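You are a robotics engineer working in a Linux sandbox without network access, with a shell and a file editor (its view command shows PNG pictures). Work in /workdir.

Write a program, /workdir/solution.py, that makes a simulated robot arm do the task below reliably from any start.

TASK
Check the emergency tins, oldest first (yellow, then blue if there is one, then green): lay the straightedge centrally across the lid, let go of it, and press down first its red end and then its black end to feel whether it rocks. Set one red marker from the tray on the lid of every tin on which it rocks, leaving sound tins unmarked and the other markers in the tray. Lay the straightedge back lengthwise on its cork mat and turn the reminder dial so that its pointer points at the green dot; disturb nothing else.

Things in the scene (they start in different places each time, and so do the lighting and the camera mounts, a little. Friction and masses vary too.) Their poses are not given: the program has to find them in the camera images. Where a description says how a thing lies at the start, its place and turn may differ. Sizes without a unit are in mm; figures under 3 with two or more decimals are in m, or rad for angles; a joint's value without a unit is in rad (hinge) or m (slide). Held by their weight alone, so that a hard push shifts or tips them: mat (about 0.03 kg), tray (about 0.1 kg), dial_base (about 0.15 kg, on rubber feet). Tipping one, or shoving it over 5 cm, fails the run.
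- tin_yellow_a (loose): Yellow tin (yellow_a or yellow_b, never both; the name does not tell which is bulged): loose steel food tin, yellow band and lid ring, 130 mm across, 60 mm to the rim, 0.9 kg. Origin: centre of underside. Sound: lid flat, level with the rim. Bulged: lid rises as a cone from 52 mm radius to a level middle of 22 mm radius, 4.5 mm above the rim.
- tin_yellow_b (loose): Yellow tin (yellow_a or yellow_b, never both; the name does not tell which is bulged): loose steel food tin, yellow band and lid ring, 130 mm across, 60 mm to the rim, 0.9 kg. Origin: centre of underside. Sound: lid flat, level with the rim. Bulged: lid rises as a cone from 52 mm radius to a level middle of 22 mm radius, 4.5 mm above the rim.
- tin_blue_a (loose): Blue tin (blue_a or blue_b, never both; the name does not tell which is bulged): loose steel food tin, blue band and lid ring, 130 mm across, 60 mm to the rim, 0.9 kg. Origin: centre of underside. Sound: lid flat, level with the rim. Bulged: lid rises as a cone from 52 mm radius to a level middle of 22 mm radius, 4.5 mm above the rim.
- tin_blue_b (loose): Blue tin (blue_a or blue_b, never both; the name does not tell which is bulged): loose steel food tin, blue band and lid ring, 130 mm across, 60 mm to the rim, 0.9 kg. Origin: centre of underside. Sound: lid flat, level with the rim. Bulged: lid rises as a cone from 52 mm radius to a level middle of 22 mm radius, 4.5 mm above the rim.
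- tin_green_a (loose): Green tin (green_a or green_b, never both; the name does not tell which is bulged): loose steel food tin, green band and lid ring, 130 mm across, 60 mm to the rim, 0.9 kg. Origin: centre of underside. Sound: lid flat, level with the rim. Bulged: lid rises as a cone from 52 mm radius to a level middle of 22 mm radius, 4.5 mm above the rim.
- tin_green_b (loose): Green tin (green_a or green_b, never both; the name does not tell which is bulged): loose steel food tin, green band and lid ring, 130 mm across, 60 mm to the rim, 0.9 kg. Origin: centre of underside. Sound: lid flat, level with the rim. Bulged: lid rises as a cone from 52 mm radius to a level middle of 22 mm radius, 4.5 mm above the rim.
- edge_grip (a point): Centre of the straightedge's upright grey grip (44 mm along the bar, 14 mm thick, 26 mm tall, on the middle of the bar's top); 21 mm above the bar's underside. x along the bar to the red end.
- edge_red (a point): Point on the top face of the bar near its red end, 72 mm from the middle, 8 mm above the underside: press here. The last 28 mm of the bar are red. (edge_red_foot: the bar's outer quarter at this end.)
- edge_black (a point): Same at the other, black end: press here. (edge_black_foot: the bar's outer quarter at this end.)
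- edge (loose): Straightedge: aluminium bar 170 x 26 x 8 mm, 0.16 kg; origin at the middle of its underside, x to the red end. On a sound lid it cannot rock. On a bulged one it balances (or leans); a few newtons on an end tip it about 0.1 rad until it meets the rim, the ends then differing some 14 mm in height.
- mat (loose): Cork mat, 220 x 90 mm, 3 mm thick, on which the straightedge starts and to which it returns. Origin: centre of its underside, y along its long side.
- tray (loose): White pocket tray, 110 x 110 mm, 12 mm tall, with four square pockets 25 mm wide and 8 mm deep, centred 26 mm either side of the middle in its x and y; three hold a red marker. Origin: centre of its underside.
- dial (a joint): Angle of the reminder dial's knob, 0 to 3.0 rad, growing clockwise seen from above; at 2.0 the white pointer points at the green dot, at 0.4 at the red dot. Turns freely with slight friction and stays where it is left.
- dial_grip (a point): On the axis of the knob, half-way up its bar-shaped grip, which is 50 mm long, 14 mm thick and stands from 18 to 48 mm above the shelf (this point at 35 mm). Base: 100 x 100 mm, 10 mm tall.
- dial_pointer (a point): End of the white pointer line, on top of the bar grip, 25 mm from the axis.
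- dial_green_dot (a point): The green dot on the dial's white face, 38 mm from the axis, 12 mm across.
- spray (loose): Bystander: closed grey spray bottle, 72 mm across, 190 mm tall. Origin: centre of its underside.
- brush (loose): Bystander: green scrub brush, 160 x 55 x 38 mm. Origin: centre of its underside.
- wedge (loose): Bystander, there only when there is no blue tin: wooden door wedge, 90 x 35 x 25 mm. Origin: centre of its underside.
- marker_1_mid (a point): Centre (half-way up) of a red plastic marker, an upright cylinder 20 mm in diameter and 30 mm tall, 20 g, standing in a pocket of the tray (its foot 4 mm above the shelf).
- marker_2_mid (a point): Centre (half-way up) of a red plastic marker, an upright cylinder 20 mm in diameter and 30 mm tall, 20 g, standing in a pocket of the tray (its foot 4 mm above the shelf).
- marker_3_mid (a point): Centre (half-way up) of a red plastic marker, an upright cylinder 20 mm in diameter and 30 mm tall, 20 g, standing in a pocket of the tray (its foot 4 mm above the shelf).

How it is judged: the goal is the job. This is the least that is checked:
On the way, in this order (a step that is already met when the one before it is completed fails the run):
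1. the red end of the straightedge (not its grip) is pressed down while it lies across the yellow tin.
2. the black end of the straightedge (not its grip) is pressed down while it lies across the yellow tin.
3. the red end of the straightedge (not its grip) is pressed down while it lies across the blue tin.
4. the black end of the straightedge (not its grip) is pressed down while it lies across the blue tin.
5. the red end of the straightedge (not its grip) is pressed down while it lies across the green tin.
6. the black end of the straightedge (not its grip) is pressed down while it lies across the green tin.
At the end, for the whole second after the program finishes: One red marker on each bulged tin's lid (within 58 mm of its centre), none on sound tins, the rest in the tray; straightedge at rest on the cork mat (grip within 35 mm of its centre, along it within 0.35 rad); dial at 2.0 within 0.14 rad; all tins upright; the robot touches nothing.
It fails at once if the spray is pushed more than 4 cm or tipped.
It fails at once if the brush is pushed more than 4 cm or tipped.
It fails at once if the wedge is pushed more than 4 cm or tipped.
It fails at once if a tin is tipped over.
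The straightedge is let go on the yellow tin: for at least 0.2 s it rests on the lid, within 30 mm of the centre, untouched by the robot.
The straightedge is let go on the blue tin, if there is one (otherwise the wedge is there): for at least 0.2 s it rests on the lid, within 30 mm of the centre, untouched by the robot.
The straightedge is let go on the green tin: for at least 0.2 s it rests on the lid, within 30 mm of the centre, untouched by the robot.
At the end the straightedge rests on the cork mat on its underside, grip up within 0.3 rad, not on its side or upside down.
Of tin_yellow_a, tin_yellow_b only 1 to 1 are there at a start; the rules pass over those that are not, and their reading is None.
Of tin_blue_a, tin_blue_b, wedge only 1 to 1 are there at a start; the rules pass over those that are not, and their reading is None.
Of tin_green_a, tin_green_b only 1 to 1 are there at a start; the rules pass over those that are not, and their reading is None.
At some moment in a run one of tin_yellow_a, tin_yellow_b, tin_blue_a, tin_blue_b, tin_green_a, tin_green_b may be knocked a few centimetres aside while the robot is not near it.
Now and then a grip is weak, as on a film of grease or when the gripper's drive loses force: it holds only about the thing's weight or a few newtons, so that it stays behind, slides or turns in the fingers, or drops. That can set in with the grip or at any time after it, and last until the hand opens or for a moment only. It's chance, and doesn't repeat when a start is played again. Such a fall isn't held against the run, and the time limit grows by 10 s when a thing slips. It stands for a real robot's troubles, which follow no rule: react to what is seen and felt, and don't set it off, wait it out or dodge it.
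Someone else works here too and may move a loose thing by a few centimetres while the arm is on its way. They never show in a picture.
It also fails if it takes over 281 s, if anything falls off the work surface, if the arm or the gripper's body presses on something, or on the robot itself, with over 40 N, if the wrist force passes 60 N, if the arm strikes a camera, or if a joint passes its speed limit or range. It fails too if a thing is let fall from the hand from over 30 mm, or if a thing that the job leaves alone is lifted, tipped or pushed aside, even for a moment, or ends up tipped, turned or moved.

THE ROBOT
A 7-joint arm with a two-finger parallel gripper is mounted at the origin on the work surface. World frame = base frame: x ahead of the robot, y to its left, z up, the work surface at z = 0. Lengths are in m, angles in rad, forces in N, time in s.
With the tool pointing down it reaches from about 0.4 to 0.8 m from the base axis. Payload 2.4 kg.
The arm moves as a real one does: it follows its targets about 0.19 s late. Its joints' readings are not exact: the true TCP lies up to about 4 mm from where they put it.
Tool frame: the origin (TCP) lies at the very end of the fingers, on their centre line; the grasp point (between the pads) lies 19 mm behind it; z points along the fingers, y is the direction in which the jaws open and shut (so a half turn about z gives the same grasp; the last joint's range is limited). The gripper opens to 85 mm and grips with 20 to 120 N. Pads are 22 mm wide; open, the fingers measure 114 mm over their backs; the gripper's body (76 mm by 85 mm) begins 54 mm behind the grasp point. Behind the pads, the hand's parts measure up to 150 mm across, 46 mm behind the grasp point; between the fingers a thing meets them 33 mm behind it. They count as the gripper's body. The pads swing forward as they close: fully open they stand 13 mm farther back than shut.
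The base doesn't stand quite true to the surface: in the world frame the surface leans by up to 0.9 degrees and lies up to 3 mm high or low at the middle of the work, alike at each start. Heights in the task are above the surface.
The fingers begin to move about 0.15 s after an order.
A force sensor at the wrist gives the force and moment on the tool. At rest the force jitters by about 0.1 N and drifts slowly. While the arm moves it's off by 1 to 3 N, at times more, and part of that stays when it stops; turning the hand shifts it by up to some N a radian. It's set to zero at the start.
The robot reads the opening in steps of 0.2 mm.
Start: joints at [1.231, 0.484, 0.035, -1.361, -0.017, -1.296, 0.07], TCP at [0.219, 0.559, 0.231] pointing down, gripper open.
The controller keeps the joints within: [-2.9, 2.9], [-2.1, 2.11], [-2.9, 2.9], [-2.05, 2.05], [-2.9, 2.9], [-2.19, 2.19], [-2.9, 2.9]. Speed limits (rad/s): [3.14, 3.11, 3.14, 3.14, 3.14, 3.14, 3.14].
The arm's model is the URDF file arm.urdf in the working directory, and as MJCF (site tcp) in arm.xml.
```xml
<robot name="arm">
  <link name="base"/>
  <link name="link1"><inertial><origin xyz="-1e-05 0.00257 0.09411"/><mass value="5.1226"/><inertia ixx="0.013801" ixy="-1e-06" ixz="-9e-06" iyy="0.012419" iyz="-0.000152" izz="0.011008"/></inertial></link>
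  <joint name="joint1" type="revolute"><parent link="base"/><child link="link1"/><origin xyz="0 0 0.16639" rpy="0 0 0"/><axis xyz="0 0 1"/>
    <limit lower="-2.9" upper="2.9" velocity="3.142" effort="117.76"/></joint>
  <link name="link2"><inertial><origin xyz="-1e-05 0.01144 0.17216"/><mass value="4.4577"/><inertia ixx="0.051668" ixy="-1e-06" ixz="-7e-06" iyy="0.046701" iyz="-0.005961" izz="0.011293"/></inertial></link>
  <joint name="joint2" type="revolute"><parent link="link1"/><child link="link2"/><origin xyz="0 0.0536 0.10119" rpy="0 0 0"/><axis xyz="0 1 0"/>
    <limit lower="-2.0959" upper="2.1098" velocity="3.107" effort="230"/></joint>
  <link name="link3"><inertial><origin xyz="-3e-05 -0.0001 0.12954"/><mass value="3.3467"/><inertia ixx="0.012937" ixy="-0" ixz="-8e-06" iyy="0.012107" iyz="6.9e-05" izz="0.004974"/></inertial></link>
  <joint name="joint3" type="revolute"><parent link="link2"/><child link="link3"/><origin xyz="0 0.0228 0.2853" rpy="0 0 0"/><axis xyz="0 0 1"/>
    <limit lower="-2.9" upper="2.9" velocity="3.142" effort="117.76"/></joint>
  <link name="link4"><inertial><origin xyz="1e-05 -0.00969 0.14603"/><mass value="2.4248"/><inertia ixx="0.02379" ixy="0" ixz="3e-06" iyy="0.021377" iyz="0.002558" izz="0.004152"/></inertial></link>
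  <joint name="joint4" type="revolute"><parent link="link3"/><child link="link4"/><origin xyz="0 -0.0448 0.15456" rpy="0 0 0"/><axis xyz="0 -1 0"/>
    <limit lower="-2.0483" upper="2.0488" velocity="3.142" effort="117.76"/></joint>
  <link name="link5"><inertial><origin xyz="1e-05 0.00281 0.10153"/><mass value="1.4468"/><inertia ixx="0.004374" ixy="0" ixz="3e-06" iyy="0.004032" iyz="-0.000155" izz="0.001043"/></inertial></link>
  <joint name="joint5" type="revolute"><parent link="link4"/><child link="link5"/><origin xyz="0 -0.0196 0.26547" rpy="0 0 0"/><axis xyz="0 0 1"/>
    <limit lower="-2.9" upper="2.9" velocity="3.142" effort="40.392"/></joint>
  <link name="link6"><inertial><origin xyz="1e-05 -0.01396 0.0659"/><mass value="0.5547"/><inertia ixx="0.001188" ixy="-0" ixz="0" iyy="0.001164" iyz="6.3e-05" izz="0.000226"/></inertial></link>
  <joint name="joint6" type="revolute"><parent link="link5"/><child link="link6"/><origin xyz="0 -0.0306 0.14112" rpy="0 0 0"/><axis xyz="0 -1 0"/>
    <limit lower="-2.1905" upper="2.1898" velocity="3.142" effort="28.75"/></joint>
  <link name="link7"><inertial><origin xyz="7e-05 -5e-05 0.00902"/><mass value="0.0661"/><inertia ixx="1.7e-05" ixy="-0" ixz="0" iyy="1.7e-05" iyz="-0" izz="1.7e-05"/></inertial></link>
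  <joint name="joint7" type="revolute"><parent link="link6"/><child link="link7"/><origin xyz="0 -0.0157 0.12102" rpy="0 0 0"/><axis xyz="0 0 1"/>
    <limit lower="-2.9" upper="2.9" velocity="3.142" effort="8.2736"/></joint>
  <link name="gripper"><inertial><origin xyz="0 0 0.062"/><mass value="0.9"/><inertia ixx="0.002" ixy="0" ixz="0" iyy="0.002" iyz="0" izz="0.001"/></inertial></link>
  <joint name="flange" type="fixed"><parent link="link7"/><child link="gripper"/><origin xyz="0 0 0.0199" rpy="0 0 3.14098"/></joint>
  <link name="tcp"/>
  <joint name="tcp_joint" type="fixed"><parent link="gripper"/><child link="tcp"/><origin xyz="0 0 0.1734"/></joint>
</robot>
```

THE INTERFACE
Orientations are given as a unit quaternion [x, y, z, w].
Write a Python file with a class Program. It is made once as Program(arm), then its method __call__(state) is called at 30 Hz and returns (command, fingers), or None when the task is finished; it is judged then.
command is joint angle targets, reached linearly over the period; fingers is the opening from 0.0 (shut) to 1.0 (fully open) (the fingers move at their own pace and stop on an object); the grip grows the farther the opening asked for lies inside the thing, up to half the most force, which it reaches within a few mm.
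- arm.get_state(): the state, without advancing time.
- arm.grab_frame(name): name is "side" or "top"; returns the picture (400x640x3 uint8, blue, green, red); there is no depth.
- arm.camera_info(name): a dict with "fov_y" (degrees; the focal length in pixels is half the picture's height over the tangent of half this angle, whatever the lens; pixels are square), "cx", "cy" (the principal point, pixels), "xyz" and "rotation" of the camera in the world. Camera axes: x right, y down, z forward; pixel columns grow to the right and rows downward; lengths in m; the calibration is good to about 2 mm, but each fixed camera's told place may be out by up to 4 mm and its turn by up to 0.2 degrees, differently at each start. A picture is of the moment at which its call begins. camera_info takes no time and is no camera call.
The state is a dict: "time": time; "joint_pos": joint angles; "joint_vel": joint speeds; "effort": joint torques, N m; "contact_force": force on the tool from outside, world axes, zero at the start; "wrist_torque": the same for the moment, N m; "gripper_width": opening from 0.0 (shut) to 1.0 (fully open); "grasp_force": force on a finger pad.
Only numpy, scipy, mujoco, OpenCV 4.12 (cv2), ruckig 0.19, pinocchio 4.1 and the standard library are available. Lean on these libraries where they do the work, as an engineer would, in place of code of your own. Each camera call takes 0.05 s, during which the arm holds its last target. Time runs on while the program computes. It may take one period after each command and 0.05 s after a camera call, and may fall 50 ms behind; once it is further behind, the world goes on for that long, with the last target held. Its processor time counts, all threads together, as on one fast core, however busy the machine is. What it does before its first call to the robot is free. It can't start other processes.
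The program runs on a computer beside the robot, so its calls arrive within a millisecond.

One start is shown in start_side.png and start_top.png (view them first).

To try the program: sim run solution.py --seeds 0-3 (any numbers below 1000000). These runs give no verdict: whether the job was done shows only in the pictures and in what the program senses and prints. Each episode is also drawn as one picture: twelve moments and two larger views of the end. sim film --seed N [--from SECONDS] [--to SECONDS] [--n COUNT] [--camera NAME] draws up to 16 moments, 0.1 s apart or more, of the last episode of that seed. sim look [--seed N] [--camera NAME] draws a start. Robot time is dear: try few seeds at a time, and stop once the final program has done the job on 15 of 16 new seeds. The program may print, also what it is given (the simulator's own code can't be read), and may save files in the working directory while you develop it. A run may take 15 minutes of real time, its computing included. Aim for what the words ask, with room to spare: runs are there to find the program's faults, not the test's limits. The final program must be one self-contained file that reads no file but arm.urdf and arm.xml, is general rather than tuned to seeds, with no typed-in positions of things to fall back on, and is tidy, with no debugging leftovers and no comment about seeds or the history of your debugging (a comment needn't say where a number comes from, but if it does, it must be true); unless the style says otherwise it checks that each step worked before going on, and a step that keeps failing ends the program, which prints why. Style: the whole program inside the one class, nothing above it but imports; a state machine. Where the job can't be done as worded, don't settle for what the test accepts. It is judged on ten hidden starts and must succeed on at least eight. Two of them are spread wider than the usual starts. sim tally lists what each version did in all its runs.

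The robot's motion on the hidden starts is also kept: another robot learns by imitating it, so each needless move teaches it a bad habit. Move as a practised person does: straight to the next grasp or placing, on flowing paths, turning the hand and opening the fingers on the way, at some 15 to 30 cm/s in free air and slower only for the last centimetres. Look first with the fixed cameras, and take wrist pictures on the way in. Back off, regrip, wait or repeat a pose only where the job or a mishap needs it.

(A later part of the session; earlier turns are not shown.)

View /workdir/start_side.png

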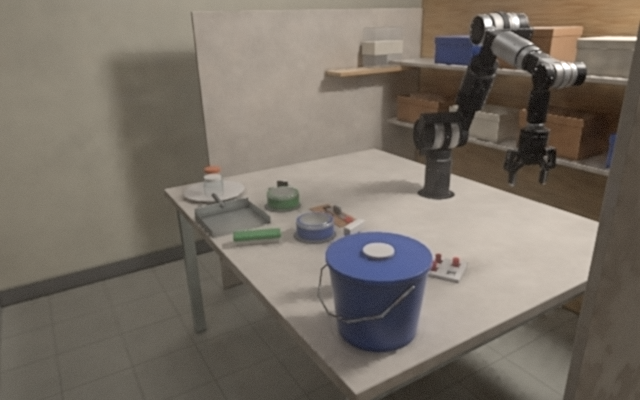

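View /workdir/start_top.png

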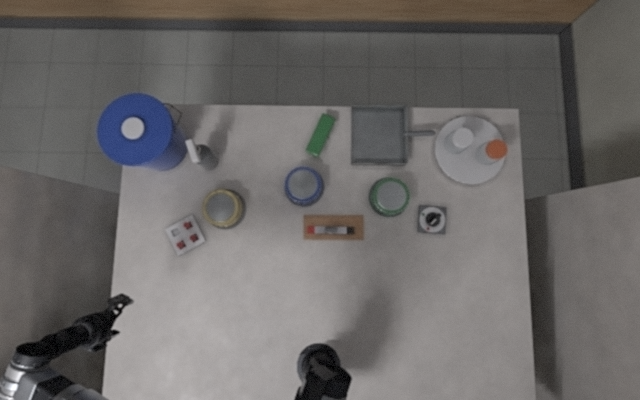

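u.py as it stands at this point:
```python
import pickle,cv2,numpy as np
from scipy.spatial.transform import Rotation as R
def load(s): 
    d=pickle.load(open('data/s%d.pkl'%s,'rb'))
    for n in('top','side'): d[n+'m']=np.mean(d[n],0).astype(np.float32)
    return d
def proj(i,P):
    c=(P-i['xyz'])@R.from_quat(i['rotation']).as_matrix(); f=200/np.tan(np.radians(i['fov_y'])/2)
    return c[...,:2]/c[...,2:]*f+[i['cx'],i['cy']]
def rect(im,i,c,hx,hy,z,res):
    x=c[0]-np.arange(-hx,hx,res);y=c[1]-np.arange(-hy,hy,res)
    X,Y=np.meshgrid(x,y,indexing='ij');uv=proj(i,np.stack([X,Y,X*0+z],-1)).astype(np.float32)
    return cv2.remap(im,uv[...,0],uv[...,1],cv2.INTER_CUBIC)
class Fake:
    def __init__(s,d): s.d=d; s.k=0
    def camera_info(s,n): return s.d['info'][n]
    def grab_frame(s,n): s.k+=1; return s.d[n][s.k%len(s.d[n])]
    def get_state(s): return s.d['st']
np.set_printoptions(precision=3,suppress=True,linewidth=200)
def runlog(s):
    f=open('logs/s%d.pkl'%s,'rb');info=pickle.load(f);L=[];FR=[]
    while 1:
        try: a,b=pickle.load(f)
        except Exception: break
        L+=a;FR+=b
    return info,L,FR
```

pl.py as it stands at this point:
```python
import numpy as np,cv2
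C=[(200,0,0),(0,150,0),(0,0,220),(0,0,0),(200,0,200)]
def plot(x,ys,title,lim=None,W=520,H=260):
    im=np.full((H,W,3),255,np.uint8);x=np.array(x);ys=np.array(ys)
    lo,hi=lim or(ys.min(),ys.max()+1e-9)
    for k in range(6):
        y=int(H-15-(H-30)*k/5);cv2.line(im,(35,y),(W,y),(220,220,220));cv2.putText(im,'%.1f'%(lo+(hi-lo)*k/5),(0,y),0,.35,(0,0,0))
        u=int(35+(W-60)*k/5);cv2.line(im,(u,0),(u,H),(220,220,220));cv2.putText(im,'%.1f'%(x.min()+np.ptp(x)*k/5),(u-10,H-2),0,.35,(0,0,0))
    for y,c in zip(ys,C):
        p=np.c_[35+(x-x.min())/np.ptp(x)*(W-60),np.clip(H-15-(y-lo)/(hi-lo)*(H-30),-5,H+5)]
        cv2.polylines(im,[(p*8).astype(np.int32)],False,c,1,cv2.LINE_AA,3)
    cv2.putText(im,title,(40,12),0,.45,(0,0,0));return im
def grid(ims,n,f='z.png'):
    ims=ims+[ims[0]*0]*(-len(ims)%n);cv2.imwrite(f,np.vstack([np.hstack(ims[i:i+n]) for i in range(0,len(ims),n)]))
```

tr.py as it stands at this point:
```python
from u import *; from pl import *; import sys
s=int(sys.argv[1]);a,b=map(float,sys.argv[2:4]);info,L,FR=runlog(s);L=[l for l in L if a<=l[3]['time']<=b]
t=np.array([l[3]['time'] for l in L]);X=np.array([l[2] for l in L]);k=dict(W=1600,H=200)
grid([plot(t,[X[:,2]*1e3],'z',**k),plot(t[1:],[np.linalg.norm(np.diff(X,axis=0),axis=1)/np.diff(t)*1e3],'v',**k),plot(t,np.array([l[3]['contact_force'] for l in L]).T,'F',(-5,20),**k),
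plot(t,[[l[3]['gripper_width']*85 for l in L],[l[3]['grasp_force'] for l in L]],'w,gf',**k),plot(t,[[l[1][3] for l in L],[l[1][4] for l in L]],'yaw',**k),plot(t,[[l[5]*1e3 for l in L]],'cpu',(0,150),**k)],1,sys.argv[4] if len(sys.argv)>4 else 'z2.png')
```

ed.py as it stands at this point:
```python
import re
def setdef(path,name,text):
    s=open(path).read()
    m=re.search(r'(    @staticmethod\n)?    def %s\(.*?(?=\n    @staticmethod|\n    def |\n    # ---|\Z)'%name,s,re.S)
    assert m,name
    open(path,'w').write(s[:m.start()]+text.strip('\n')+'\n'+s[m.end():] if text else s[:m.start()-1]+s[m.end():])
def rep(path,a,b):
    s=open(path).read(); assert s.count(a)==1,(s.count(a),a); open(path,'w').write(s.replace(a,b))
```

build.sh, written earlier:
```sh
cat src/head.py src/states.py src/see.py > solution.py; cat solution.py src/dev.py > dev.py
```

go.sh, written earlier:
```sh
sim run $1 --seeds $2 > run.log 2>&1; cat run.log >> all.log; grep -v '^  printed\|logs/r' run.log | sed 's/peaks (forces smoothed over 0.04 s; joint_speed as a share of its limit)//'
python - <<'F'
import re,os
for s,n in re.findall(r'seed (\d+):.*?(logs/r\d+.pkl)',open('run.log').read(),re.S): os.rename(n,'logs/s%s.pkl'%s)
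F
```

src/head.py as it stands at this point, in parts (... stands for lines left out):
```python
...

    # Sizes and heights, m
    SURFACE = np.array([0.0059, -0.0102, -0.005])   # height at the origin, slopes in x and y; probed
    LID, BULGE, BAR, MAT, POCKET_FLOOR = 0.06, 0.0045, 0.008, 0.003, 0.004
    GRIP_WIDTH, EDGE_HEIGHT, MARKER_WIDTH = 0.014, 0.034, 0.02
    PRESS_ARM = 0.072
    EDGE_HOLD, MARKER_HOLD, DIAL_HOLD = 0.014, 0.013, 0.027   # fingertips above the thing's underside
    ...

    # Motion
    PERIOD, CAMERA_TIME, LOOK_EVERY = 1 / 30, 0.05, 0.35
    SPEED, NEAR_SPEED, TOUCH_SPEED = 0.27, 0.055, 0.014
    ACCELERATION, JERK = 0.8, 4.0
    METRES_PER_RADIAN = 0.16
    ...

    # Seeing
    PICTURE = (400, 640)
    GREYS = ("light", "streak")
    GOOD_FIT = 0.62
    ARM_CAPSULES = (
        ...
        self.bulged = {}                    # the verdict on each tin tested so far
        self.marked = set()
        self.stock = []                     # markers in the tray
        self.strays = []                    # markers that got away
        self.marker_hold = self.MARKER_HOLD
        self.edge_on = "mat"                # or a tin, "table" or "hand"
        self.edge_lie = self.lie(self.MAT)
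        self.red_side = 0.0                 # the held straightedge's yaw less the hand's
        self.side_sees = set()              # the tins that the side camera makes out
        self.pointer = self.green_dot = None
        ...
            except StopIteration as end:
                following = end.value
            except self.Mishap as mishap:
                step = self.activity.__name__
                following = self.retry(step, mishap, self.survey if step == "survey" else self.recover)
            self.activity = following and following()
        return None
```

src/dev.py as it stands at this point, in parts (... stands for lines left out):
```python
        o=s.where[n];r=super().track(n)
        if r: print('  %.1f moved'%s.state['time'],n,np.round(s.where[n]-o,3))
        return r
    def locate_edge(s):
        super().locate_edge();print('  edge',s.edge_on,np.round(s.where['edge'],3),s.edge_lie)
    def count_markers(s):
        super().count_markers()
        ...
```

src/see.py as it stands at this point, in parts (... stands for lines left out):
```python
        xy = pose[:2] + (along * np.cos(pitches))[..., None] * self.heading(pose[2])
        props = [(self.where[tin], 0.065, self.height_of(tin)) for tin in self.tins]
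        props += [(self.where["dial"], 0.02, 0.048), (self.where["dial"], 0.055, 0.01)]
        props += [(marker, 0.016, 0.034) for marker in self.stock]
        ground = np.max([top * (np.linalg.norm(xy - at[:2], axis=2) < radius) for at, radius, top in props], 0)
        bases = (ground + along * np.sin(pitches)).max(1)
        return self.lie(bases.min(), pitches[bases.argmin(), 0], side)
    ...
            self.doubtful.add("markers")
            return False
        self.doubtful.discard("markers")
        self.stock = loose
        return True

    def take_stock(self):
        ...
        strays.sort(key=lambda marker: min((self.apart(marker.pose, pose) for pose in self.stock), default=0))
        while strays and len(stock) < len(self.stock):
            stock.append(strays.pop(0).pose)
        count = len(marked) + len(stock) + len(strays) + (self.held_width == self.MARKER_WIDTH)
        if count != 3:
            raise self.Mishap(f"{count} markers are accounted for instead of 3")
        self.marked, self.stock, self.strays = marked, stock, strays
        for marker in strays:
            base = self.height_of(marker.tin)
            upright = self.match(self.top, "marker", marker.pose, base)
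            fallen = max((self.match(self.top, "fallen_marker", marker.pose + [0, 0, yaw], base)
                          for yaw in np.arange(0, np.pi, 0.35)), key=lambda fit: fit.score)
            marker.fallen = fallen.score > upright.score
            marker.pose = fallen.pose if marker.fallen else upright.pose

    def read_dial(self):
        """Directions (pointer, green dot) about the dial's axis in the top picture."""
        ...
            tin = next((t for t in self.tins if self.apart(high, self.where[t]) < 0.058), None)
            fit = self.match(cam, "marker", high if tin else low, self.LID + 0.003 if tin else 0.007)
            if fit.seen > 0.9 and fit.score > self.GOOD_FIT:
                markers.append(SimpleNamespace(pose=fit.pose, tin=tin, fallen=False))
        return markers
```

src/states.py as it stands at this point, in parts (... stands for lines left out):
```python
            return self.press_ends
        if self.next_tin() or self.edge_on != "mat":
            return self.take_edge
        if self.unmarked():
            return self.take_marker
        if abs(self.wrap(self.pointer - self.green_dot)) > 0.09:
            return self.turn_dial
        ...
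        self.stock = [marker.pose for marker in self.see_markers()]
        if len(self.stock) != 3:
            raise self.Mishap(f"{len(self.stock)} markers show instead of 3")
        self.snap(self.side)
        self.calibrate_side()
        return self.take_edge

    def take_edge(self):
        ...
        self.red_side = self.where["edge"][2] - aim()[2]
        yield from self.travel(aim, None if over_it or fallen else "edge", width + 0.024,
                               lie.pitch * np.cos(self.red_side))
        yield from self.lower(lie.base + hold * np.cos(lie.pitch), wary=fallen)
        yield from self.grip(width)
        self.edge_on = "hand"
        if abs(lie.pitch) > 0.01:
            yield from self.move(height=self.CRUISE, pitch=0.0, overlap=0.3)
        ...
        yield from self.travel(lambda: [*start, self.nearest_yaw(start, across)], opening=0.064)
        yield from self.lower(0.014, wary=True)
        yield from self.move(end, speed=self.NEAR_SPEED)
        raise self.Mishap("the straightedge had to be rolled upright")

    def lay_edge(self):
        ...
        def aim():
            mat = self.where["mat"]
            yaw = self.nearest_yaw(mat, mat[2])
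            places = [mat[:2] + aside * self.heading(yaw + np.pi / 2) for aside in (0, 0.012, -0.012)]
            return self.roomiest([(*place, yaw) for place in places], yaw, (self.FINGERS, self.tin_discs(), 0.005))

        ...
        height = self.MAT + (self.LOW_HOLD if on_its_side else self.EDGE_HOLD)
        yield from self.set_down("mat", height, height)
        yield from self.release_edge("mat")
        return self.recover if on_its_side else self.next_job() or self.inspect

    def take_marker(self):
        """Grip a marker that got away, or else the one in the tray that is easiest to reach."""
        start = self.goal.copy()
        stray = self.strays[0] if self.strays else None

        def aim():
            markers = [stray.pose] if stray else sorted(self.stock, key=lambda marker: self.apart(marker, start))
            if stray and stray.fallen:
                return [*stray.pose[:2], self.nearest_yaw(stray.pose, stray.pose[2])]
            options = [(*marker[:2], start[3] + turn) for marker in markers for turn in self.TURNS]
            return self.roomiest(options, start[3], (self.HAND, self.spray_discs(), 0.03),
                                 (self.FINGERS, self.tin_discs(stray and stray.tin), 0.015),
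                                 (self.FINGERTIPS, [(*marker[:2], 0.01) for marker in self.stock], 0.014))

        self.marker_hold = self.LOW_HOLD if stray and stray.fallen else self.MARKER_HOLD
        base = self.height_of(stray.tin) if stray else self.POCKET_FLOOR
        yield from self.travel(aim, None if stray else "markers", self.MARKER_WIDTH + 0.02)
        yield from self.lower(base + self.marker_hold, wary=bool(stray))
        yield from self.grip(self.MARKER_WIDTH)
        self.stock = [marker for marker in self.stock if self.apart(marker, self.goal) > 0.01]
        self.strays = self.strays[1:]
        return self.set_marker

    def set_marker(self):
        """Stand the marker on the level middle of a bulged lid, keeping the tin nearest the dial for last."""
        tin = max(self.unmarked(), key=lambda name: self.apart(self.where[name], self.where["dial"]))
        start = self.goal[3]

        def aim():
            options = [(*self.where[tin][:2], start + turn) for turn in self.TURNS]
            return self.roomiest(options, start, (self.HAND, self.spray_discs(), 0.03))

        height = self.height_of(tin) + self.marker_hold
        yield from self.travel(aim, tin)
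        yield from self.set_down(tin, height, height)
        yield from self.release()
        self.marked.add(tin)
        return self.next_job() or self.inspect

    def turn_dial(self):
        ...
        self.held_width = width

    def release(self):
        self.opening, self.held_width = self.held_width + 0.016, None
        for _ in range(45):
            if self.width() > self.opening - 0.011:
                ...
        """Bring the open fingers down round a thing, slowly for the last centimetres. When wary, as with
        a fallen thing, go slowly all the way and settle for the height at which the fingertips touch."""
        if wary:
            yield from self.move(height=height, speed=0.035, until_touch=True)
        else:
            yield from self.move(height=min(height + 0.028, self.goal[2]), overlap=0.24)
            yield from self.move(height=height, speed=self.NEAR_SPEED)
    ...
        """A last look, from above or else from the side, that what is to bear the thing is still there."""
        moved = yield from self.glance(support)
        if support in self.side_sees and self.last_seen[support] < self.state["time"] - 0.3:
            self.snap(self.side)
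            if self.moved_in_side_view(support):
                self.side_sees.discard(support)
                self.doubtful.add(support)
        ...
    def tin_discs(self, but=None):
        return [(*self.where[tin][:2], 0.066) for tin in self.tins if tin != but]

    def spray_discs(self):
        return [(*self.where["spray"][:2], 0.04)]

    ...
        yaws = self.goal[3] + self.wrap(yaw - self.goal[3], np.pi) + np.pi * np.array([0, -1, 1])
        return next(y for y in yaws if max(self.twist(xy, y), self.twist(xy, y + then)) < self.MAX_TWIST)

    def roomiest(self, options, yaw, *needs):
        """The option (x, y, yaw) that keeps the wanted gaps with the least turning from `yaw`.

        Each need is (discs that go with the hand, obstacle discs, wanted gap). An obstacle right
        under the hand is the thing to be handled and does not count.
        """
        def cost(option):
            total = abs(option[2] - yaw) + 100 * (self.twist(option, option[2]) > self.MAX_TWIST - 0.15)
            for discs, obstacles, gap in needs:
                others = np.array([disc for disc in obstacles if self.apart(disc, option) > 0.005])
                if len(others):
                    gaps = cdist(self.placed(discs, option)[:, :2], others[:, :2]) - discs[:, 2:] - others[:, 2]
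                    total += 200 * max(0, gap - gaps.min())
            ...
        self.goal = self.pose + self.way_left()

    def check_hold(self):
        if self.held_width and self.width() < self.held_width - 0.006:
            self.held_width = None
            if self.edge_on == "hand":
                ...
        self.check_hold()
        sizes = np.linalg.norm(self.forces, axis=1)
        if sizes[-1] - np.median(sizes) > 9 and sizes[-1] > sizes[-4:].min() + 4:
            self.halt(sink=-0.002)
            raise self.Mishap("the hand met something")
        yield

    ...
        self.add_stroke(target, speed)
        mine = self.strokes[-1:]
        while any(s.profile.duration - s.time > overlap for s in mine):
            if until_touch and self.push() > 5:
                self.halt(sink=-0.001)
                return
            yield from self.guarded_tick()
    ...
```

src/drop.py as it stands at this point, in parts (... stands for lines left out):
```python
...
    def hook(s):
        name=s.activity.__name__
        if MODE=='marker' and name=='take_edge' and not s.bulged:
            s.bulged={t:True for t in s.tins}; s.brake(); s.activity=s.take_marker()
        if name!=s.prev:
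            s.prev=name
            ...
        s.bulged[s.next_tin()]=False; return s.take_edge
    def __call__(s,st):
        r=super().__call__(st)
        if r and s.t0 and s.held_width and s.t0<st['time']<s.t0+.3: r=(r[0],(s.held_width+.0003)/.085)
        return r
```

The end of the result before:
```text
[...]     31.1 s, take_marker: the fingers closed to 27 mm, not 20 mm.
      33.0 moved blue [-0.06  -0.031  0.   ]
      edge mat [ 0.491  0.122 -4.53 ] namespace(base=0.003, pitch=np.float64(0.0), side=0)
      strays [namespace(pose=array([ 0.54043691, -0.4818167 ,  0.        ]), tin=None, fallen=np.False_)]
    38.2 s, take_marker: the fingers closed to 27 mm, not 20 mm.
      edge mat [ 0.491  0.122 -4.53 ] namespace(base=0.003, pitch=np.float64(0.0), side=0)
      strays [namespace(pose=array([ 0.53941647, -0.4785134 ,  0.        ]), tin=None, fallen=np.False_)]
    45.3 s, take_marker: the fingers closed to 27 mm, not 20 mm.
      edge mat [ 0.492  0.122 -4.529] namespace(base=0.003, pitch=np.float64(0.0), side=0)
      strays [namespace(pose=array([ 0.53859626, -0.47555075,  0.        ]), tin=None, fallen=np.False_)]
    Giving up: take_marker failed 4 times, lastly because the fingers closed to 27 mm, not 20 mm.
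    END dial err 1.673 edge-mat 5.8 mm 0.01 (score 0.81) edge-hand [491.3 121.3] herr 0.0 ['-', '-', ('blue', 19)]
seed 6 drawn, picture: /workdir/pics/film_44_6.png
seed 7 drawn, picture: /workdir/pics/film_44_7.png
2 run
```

```bash
cd /workdir; wc -l src/*.py; mkdir -p keep; for s in 4 5 6 7; do cp logs/s$s.pkl logs/s100$s.pkl; done; cat > t4.py <<'E'
from u import *; from pl import grid
o=[]
for s,t,c in[(4,7,(.552,-.118)),(5,7,(.55,.04)),(6,8,(.39,-.364)),(6,16,(.39,-.364)),(7,8,(.498,-.305)),(7,23.5,(.543,-.485)),(7,46,(.543,-.485)),(7,46,(.42,-.19))]:
    info,L,FR=runlog(s);F=[f for f in FR if f[1]['time']>t and f[0]=='top'][:2]
    if F: o.append((rect(np.mean([f[2] for f in F],0).astype(np.float32),info['top'],c,.12,.12,.02,.0006)[:400,:400]*1.3).clip(0,255).astype(np.uint8))
grid(o,4)
E
python t4.py; python tr.py 6 6 25; sim film --seed 7 --from 15 --to 24 --n 8 --camera top
```

View /workdir/z.png

View /workdir/z2.png

View /workdir/pics/film_42_5.png

```text
   38 src/dev.py
   18 src/drop.py
  132 src/head.py
   19 src/head0.py
  447 src/see.py
  293 src/see_side_backup.py
  535 src/states.py
 1482 total
picture: /workdir/pics/part_0_7.png
```

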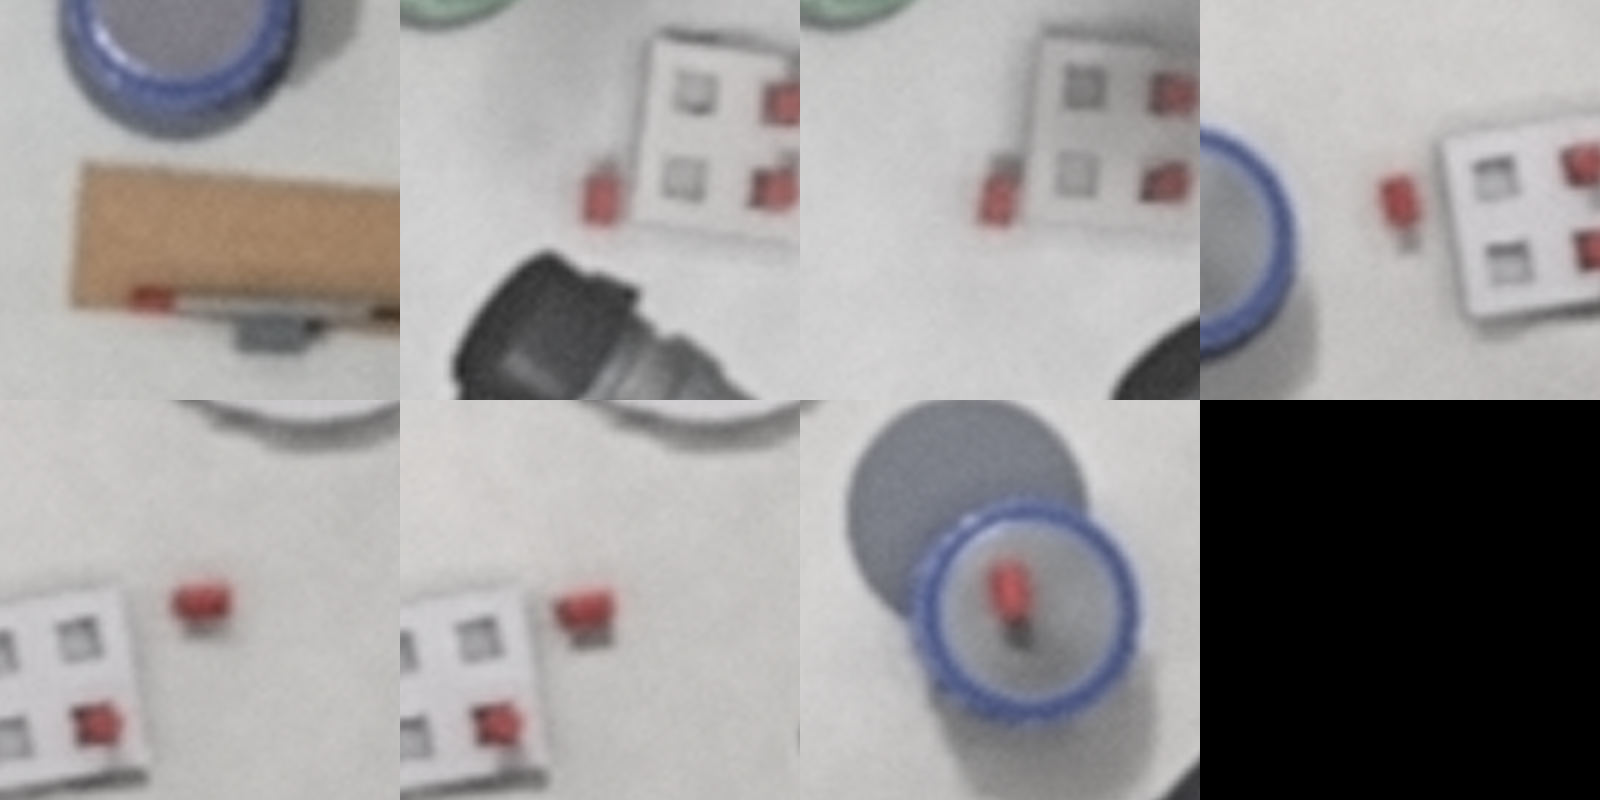

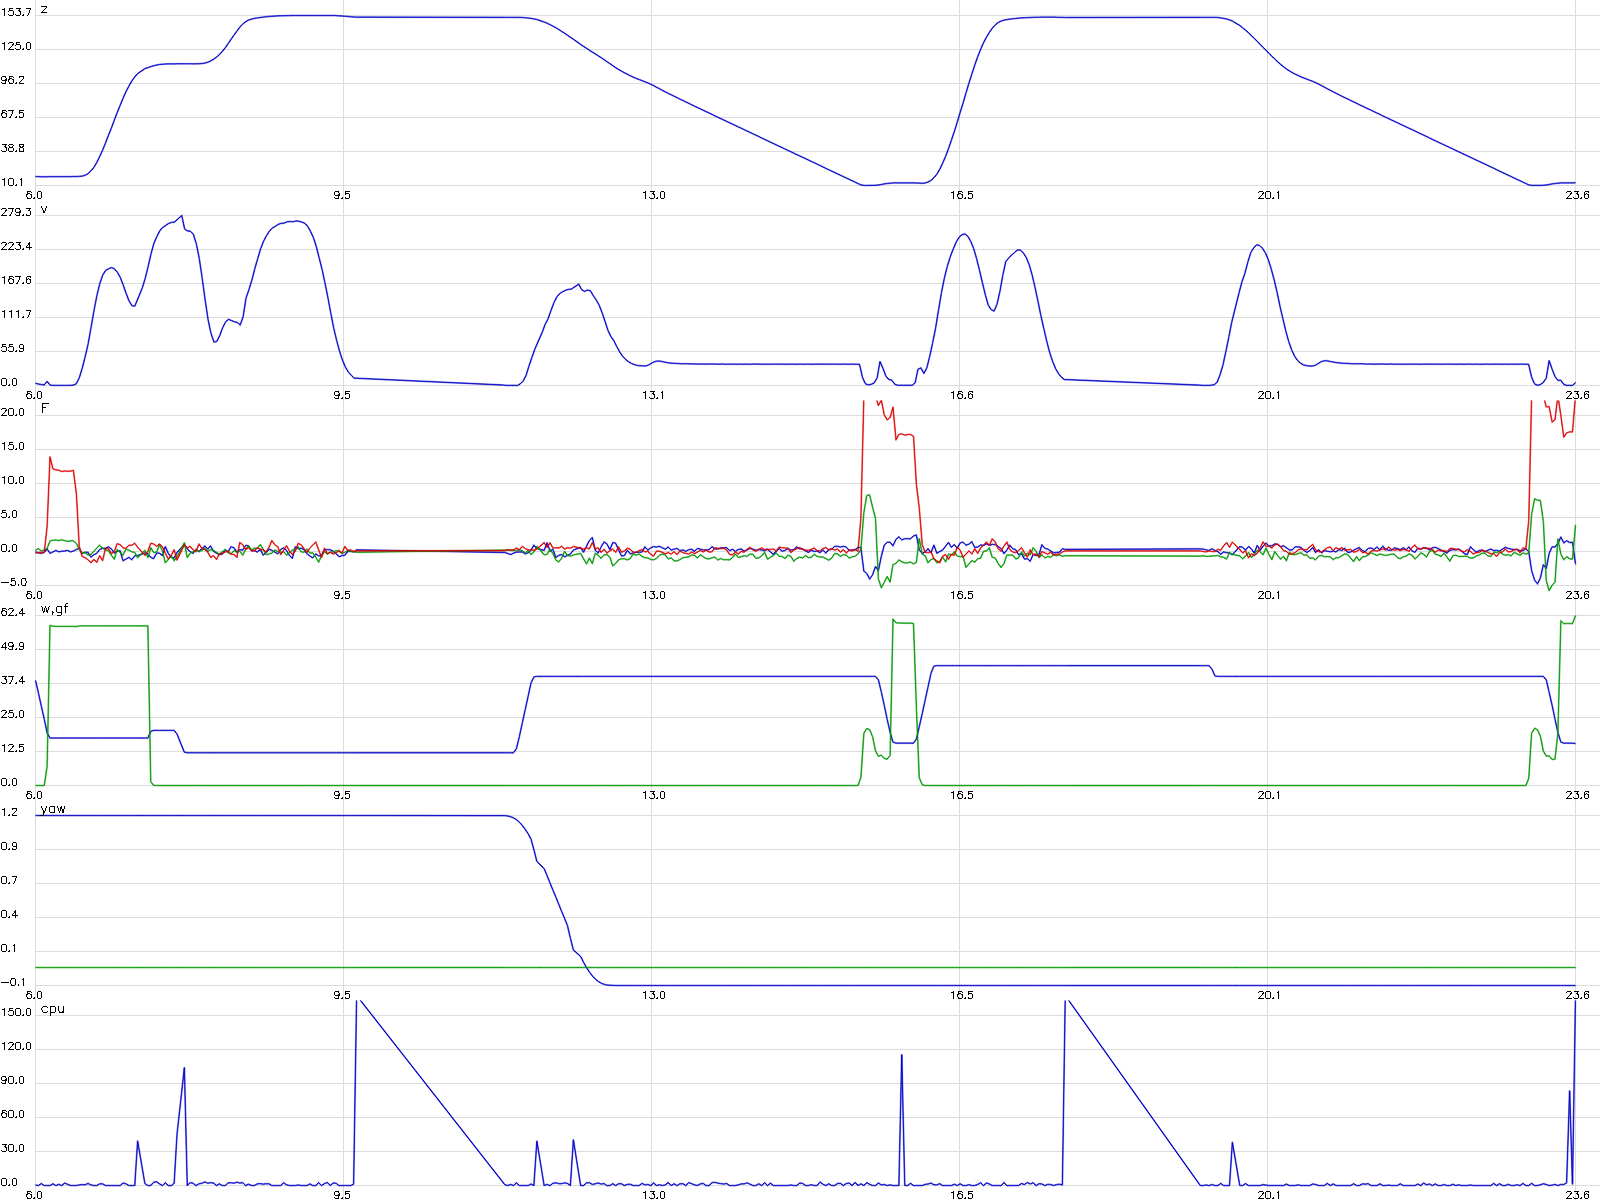

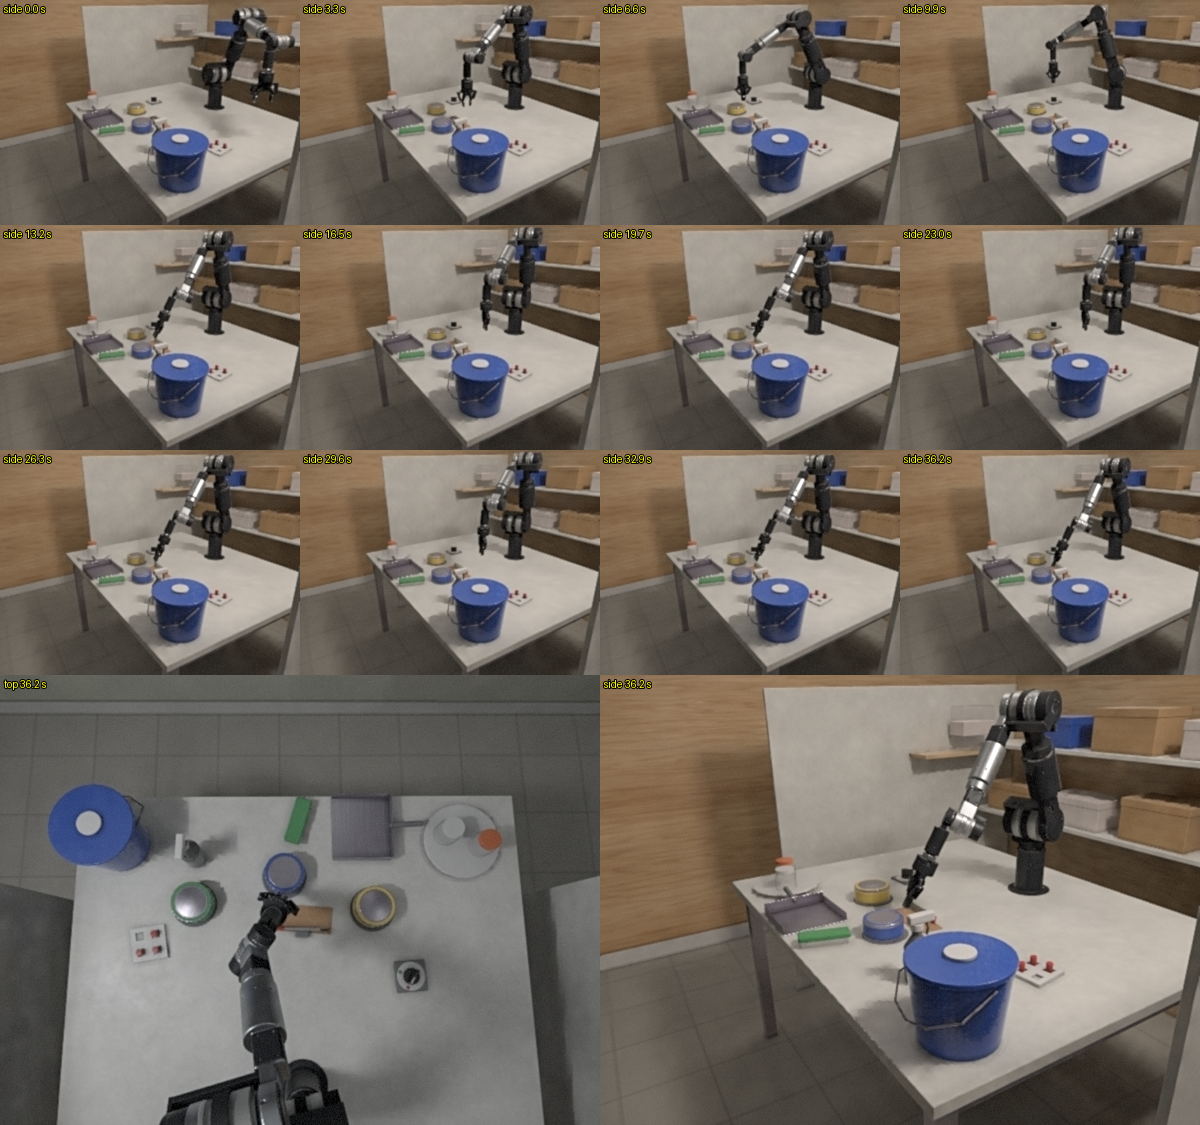

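```bash
cd /workdir; python - <<'E'
from ed import *
H,S,P='src/head.py','src/states.py','src/see.py'
rep(H,'0.27, 0.055, 0.014','0.27, 0.048, 0.013')
rep(H,'GREYS = ("light", "streak")','GREYS = ("light", "streak", "new")')
rep(H,'''        self.strays = []  ''','''        self.pockets = []
        self.strays = []  ''')
rep(H,'''        self.red_side = 0.0 ''','''        self.sides_tried = Counter()        # ways of lying that the fallen straightedge was taken to have
        self.background = None
        self.red_side = 0.0 ''')
rep(H,'''                step = self.activity.__name__
''','''                step = self.activity.__name__
                self.forces.extend([self.forces[-1]] * self.forces.maxlen)
''')
setdef(P,'locate_edge','''
    def remember_background(self):
        """Keep the top picture with the straightedge painted out of it."""
        cam = self.top
        outline = self.project(cam, self.placed(self.box(-0.097, 0.097, 0.027, 0, 0.01), self.where["edge"]))
        mask = cv2.fillConvexPoly(np.zeros(self.PICTURE, np.uint8), cv2.convexHull(outline.round().astype(np.int32)), 1)
        self.background = cv2.inpaint(cv2.convertScaleAbs(cam.image, alpha=140), mask, 2, cv2.INPAINT_NS) / np.float32(140)

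    def novelty(self):
        """How much each pixel of the top picture differs from the background, broad shadows aside."""
        ratio = (self.top.image[..., 1] + 0.05) / (self.background[..., 1] + 0.05)
        shading = cv2.medianBlur(cv2.convertScaleAbs(ratio, alpha=128), 31) / np.float32(128)
        return np.minimum(np.abs(self.top.image - self.background * shading[..., None]).max(2), 0.2) * 2

    def locate_edge(self):
        """Find the straightedge and tell what it lies on."""
        lie = self.edge_lie
        fit = self.match(self.top, "edge", self.where["edge"], lie.base)
        if self.edge_on != "table" and fit.seen < 0.8:
            return
        if self.edge_on == "table" or fit.score < 0.7 * np.sqrt(fit.seen):
            fit, lie = self.find_fallen_edge()
        self.shapes["edge"] = self.edge_shape(lie)
        if fit.score < 0.5:
            raise self.Mishap("the straightedge is not to be seen")
        self.where["edge"], self.edge_lie, self.edge_on = fit.pose, lie, "table"
        if not lie.side and abs(lie.pitch) < 0.12:
            mat = self.where["mat"]
            if self.apart(fit.pose, mat) < 0.025 and abs(self.wrap(fit.pose[2] - mat[2], np.pi)) < 0.22:
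                self.edge_on, lie.base = "mat", self.MAT
            self.edge_on = next((t for t in self.tins if self.apart(fit.pose, self.where[t]) < 0.012), self.edge_on)

    def find_fallen_edge(self):
        """Try the ways in which the straightedge may have fallen: onto the table or a lid, aslant, on its side."""
        def suppose(lie):
            shape = self.edge_shape(lie)
            self.shapes["edge"] = {**shape, "new": [(solid, 1) for solid, _ in shape["light"]]}

        def settle(pose, lie):
            for _ in range(3):
                pixel = self.project(self.top, np.r_[pose[:2], lie.base])
                lie = self.lay_of(pose, lie.side)
                suppose(lie)
                fit = self.match(self.top, "edge", self.unproject(self.top, pixel, lie.base) + [0, 0, pose[2]], lie.base)
                pose = fit.pose
            return fit, lie

        found = []
        for base, pitch in ((0, 0), (self.LID, 0), (0.045, 0.55), (0.045, -0.55)):
            suppose(self.lie(base, pitch))
            rough = self.search(self.top, "edge", self.where["edge"], 0.2, np.pi, base, tries=2)
            found += [settle(rough.pose - [*(0.011 * side * self.heading(rough.pose[2] + np.pi / 2)), 0],
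                             self.lie(base, pitch, side)) for side in (0, 1, -1)]
        return max(found, key=lambda pair: pair[0].score - 0.03 * self.sides_tried[pair[1].side])
''')
rep(P,'''        props += [(marker, 0.016, 0.034) for marker in self.stock]
''','''        props += [(marker, 0.016, 0.034) for marker in self.stock] + [(at, 0.033, 0.012) for at in self.pockets]
''')
rep(P,'''        self.stock = loose
''','''        self.pockets += np.mean(loose, 0) - np.mean(self.stock, 0)
        self.stock = loose
''')
rep(P,'''            base = self.height_of(marker.tin)
            upright = self.match(self.top, "marker", marker.pose, base)
            fallen = max((self.match(self.top, "fallen_marker", marker.pose + [0, 0, yaw], base)
                          for yaw in np.arange(0, np.pi, 0.35)), key=lambda fit: fit.score)
            marker.fallen = fallen.score > upright.score
            marker.pose = fallen.pose if marker.fallen else upright.pose
''','''            fits = [self.match(self.top, "fallen_marker", marker.pose + [0, 0, yaw], self.height_of(marker.tin) + 0.003)
                    for yaw in np.arange(0, np.pi, 0.35)]
            marker.pose = max(fits, key=lambda fit: fit.score).pose
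''')
rep(P,', fallen=False','')
rep(S,'''        self.snap(self.side)
        self.calibrate_side()
''','''        corner, *ends = sorted(self.stock, key=lambda a: sum(self.apart(a, b) for b in self.stock))
        self.pockets = np.array(self.stock + [sum(ends) - corner])
        self.remember_background()
        self.snap(self.side)
        self.calibrate_side()
''')
rep(S,'''        yield from self.lower(lie.base + hold * np.cos(lie.pitch), wary=fallen)
        yield from self.grip(width)
''','''        self.sides_tried[lie.side] += 1
        yield from self.lower(lie.base + hold * np.cos(lie.pitch), wary=fallen)
        yield from self.grip(width)
        self.sides_tried.clear()
''')
rep(S,'''        raise self.Mishap("the straightedge had to be rolled upright")''','''        self.sides_tried[self.edge_lie.side] += 1
        return self.retry("right_edge", "the straightedge lay on its side", self.recover)''')
rep(S,'''        if self.unmarked():
            return self.take_marker''','''        if self.unmarked():
            return self.take_stray if self.strays else self.take_marker''')
setdef(S,'take_marker','''
    def take_marker(self):
        """Grip the marker in the tray that is easiest to reach."""
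        start = self.goal.copy()

        def aim():
            markers = sorted(self.stock, key=lambda marker: self.apart(marker, start))
            options = [(*marker[:2], start[3] + turn) for marker in markers for turn in self.TURNS]
            return self.roomiest(options, start[3], (self.HAND, self.spray_discs(), 0.03),
                                 (self.FINGERS, self.tin_discs(), 0.015), (self.FINGERTIPS, self.marker_discs(), 0.014))

        yield from self.travel(aim, "markers", self.MARKER_WIDTH + 0.02)
        yield from self.lower(self.POCKET_FLOOR + self.MARKER_HOLD)
        yield from self.grip(self.MARKER_WIDTH)
        self.marker_hold = self.MARKER_HOLD
        self.stock = [marker for marker in self.stock if self.apart(marker, self.goal) > 0.01]
        return self.set_marker

    def take_stray(self):
        """Grip a marker that got away. A low grip square to its outline suits it whether it stands or lies."""
        pose, tin = self.strays[0].pose, self.strays[0].tin
        on_tray = not tin and min(self.apart(pose, pocket) for pocket in self.pockets) < 0.035
        low_things = self.marker_discs() if tin or on_tray else self.low_discs()
        across, endwise = (self.nearest_yaw(pose, pose[2] + turn) for turn in (0, np.pi / 2))
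        yaws = [across, endwise]
        if min(self.apart(pose, pocket) for pocket in self.pockets) < 0.006:
            yaws = self.goal[3] + self.TURNS
        target = self.roomiest([(*pose[:2], yaw) for yaw in yaws], across, (self.HAND, self.spray_discs(), 0.02),
                               (self.FINGERS, self.tin_discs(tin), 0.005), (self.FINGERTIPS, low_things, 0.008))
        widest = self.MARKER_LENGTH if target[2] == endwise else self.MARKER_WIDTH
        floor = self.TRAY if on_tray else self.height_of(tin)
        yield from self.travel(lambda: target, opening=widest + 0.02)
        yield from self.lower(floor + self.LOW_HOLD, wary=True)
        yield from self.grip(self.MARKER_WIDTH, self.MARKER_LENGTH + 0.003)
        self.marker_hold = self.goal[2] - (self.POCKET_FLOOR if on_tray else floor)
        self.strays.pop(0)
        return self.set_marker
''')
rep(S,'self.set_down(tin, height, height)','self.set_down(tin, height + self.marker_hold, height + self.LOW_HOLD)')
rep(S,'height = self.height_of(tin) + self.marker_hold','height = self.height_of(tin)')
rep(H,'POCKET_FLOOR = 0.06, 0.0045, 0.008, 0.003, 0.004','TRAY, POCKET_FLOOR = 0.06, 0.0045, 0.008, 0.003, 0.012, 0.004')
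rep(H,'MARKER_WIDTH = 0.014, 0.034, 0.02','MARKER_WIDTH, MARKER_LENGTH = 0.014, 0.034, 0.02, 0.03')
setdef(S,'grip','''
    def grip(self, width, widest=0.0):
        """Close on a thing of the given width, or of up to the widest."""
        before, self.opening = self.opening, width - 0.012
        yield from self.pause(0.25)
        widths = deque(maxlen=3)
        while len(widths) < 3 or np.ptp(widths) > 0.0005:
            widths.append(self.width())
            yield
        if not width - 0.006 < self.width() < max(width, widest) + 0.003:
            self.opening = before
            yield from self.pause(0.3)
            raise self.Mishap(f"the fingers closed to {1000 * widths[-1]:.0f} mm, not {1000 * width:.0f} mm")
        self.held_width = self.width()
''')
rep(S,'self.width() < self.held_width - 0.006','self.width() < self.opening + 0.004')
rep(S,'self.held_width + 0.016, None','self.held_width + 0.018, None')
rep(P,'(self.held_width == self.MARKER_WIDTH)','bool(self.held_width and self.edge_on != "hand")')
rep(S,'''            yield from self.move(height=height, speed=0.035, until_touch=True)
''','''            yield from self.move(height=min(height + 0.04, self.goal[2]), speed=self.NEAR_SPEED, overlap=0.2)
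            yield from self.move(height=height, speed=0.025, until_touch=True)
''')
rep(S,'''self.push() > 5:
                self.halt(sink=-0.001)''','''self.push() > 4.5:
                self.halt(sink=-0.002)''')
rep(S,'self.halt(sink=-0.002)\n            raise','self.halt(sink=-0.005)\n            raise')
rep(S,'''    def spray_discs''','''    def marker_discs(self):
        return [(*marker[:2], 0.01) for marker in self.stock]

    def low_discs(self):
        return [(*pocket[:2], 0.035) for pocket in self.pockets] + [(*self.where["dial"][:2], 0.062)]

    def gap(self, discs, pose, obstacles):
        """The narrowest gap between discs at a pose and obstacle discs. An obstacle right at the pose
        is the thing to be handled and does not count."""
        others = np.reshape([disc for disc in obstacles if self.apart(disc, pose) > 0.005], (-1, 3))
        gaps = cdist(self.placed(discs, pose)[:, :2], others[:, :2]) - discs[:, 2:] - others[:, 2]
        return gaps.min(initial=np.inf)

    def has_room_to_roll(self):
        edge, lie = self.where["edge"], self.edge_lie
        swept = np.array([(along, across * lie.side, 0.025) for along in (-0.06, 0, 0.06) for across in (-0.02, 0.03)])
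        return self.apart(edge, self.where["mat"]) < 0.03 or (
            lie.base < 0.005 and self.gap(swept, edge, self.tin_discs() + self.low_discs()) > 0
            and self.gap(swept, edge, self.spray_discs()) > 0.04)

    def spray_discs''')
setdef(S,'roomiest','''
    def roomiest(self, options, yaw, *needs):
        """The option (x, y, yaw) that keeps the wanted gaps with the least turning from `yaw`.
        Each need is (discs that go with the hand, obstacle discs, wanted gap)."""
        def cost(option):
            crowding = sum(max(0, gap - self.gap(discs, option, obstacles)) for discs, obstacles, gap in needs)
            overtwisted = self.twist(option, option[2]) > self.MAX_TWIST - 0.15
            return abs(option[2] - yaw) + 200 * crowding + 100 * overtwisted

        return min(options, key=cost)
''')
rep(S,'''        return self.recover if on_its_side else self.next_job() or self.inspect''','''        if on_its_side:
            self.edge_on = "table"
            return self.recover
        return self.next_job() or self.inspect''')
rep(S,'''            places = [mat[:2] + aside * self.heading(yaw + np.pi / 2) for aside in (0, 0.012, -0.012)]''','''            across = self.heading(yaw + self.red_side + np.pi / 2)
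            places = [mat[:2] + (aside - 0.012 * self.edge_lie.side) * across for aside in (0, 0.012, -0.012)]''')
open('src/dev.py','a').write('''    def find_fallen_edge(s):
        _pk.dump({k:v for k,v in s.__dict__.items() if k in('top','background','where','tins','bulged','stock','pockets')},open('keep/e%d.pkl'%(_tm.time()*100),'wb'))
        f,l=super().find_fallen_edge();print('  fallen score %.2f'%f.score);return f,l
''')
rep('src/drop.py','s.held_width+.0003','s.held_width+.003')
E
sh build.sh; sh go.sh drop_e.py 4-11
```

```text
seed 4: ran (20.54 s, 7.42 s of it while the program computed)
  : {'wrist_N': 15.22, 'joint_speed': 0.27}
    6.7 s, lay_edge: the thing slipped out of the fingers.
      fallen score 0.46
    8.7 s, recover: the straightedge is not to be seen.
      fallen score 0.45
    11.6 s, recover: the straightedge is not to be seen.
      fallen score 0.44
    14.1 s, recover: the straightedge is not to be seen.
      fallen score 0.43
    Giving up: recover failed 4 times, lastly because the straightedge is not to be seen.
    END dial err 1.658 edge-mat 174.5 mm 0.42 (score 0.06) edge-hand [ 548.3 -162.8] herr 0.0 ['-', '-', '-', '-']
seed 5: ran (21.38 s, 8.0 s of it while the program computed)
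  : {'wrist_N': 14.38, 'joint_speed': 0.22}
    7.1 s, lay_edge: the thing slipped out of the fingers.
      fallen score 0.50
    8.9 s, recover: the straightedge is not to be seen.
      fallen score 0.50
    12.8 s, recover: the straightedge is not to be seen.
      fallen score 0.50
    16.1 s, recover: the straightedge is not to be seen.
      fallen score 0.50
    Giving up: recover failed 4 times, lastly because the straightedge is not to be seen.
    END dial err 1.347 edge-mat 230.0 mm 0.16 (score 0.11) edge-hand [ 553.9 -223.1] herr 0.0 ['-', '-', '-', '-']
seed 6: ran (19.1 s, 7.0 s of it while the program computed)
  : {'wrist_N': 13.36, 'joint_speed': 0.24}
    5.7 s, lay_edge: the thing slipped out of the fingers.
      fallen score 0.45
    7.2 s, recover: the straightedge is not to be seen.
      fallen score 0.44
    10.3 s, recover: the straightedge is not to be seen.
      fallen score 0.44
    13.2 s, recover: the straightedge is not to be seen.
      fallen score 0.45
    Giving up: recover failed 4 times, lastly because the straightedge is not to be seen.
    END dial err 1.506 edge-mat 3.6 mm -0.19 (score 0.79) edge-hand [506.4 -33.4] herr 0.0 ['-', '-', '-']
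seed 7: ran (21.97 s, 8.76 s of it while the program computed)
  : {'wrist_N': 13.62, 'joint_speed': 0.27}
    6.2 s, lay_edge: the thing slipped out of the fingers.
      fallen score 0.48
    8.1 s, recover: the straightedge is not to be seen.
      fallen score 0.47
    11.0 s, recover: the straightedge is not to be seen.
      fallen score 0.47
    14.3 s, recover: the straightedge is not to be seen.
      fallen score 0.47
    Giving up: recover failed 4 times, lastly because the straightedge is not to be seen.
    END dial err 1.659 edge-mat 157.7 mm -0.19 (score 0.52) edge-hand [635.7 175.2] herr 0.0 ['-', '-', '-', '-']
seed 8: ran (29.51 s, 8.93 s of it while the program computed)
  : {'wrist_N': 12.2, 'joint_speed': 0.46}; upsets: ['tin_green_b knocked at 16.1 s']
    6.5 s, lay_edge: the thing slipped out of the fingers.
      fallen score 0.47
    8.2 s, recover: the straightedge is not to be seen.
      fallen score 0.51
      edge table [0.529 0.021 4.694] namespace(base=np.float64(0.0), pitch=np.float64(0.0), side=1)
    17.9 s, right_edge: the straightedge lay on its side.
      20.2 moved green [0.005 0.07  0.   ]
      fallen score 0.44
    20.2 s, recover: the straightedge is not to be seen.
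      fallen score 0.49
    23.3 s, recover: the straightedge is not to be seen.
      fallen score 0.44
    Giving up: recover failed 4 times, lastly because the straightedge is not to be seen.
    END dial err 1.799 edge-mat 100.8 mm 0.37 (score 0.58) edge-hand [540.7  14. ] herr 0.0 ['-', '-', '-', '-']
seed 9: ran (32.62 s, 7.3 s of it while the program computed)
  : {'wrist_N': 24.78, 'joint_speed': 0.29}
      rel yellow 7.0 s z 98.5
    7.2 s, lay_edge: the straightedge had shifted in the fingers.
      edge yellow [ 0.629  0.045 -4.499] namespace(base=0.06225, pitch=0.0, side=0)
      rel blue 14.9 s z 76.8
    18.4 s, lay_edge: the thing slipped out of the fingers.
      fallen score 0.48
    19.9 s, recover: the straightedge is not to be seen.
      fallen score 0.48
    23.5 s, recover: the straightedge is not to be seen.
      fallen score 0.47
    26.7 s, recover: the straightedge is not to be seen.
      fallen score 0.47
    Giving up: recover failed 4 times, lastly because the straightedge is not to be seen.
    END dial err 1.354 edge-mat 123.7 mm -0.01 (score 0.11) edge-hand [-33.  200.8] herr 0.0 ['-', '-', '-', '-']
seed 10: ran (22.07 s, 9.07 s of it while the program computed)
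  : {'wrist_N': 14.07, 'joint_speed': 0.26}; upsets: ['tin_yellow_a knocked at 16.8 s']
    7.1 s, lay_edge: the thing slipped out of the fingers.
      fallen score 0.46
    8.8 s, recover: the straightedge is not to be seen.
      fallen score 0.46
    12.9 s, recover: the straightedge is not to be seen.
      fallen score 0.47
    16.1 s, recover: the straightedge is not to be seen.
      18.9 moved yellow [ 0.042 -0.008  0.   ]
      fallen score 0.50
    Giving up: recover failed 4 times, lastly because the straightedge is not to be seen.
    END dial err 1.305 edge-mat 128.0 mm 0.32 (score 0.24) edge-hand [ 521.8 -238.5] herr 0.0 ['-', '-', '-', '-']
seed 11: ran (20.92 s, 7.23 s of it while the program computed)
  : {'wrist_N': 12.84, 'joint_speed': 0.24}
    6.5 s, lay_edge: the thing slipped out of the fingers.
      fallen score 0.38
    8.0 s, recover: the straightedge is not to be seen.
      11.3 moved mat [-0.004  0.001  0.012]
      fallen score 0.40
    11.3 s, recover: the straightedge is not to be seen.
      fallen score 0.37
    14.2 s, recover: the straightedge is not to be seen.
      fallen score 0.39
    Giving up: recover failed 4 times, lastly because the straightedge is not to be seen.
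    END dial err 1.599 edge-mat 153.1 mm 0.02 (score 0.19) edge-hand [582.6 -69.9] herr 0.0 ['-', '-', '-', '-']
seed 4 drawn, picture: /workdir/pics/film_52_4.png
seed 5 drawn, picture: /workdir/pics/film_52_5.png
seed 6 drawn, picture: /workdir/pics/film_52_6.png
seed 7 drawn, picture: /workdir/pics/film_52_7.png
seed 8 drawn, picture: /workdir/pics/film_52_8.png
seed 9 drawn, picture: /workdir/pics/film_52_9.png
seed 10 drawn, picture: /workdir/pics/film_52_10.png
seed 11 drawn, picture: /workdir/pics/film_52_11.png
8 run
```

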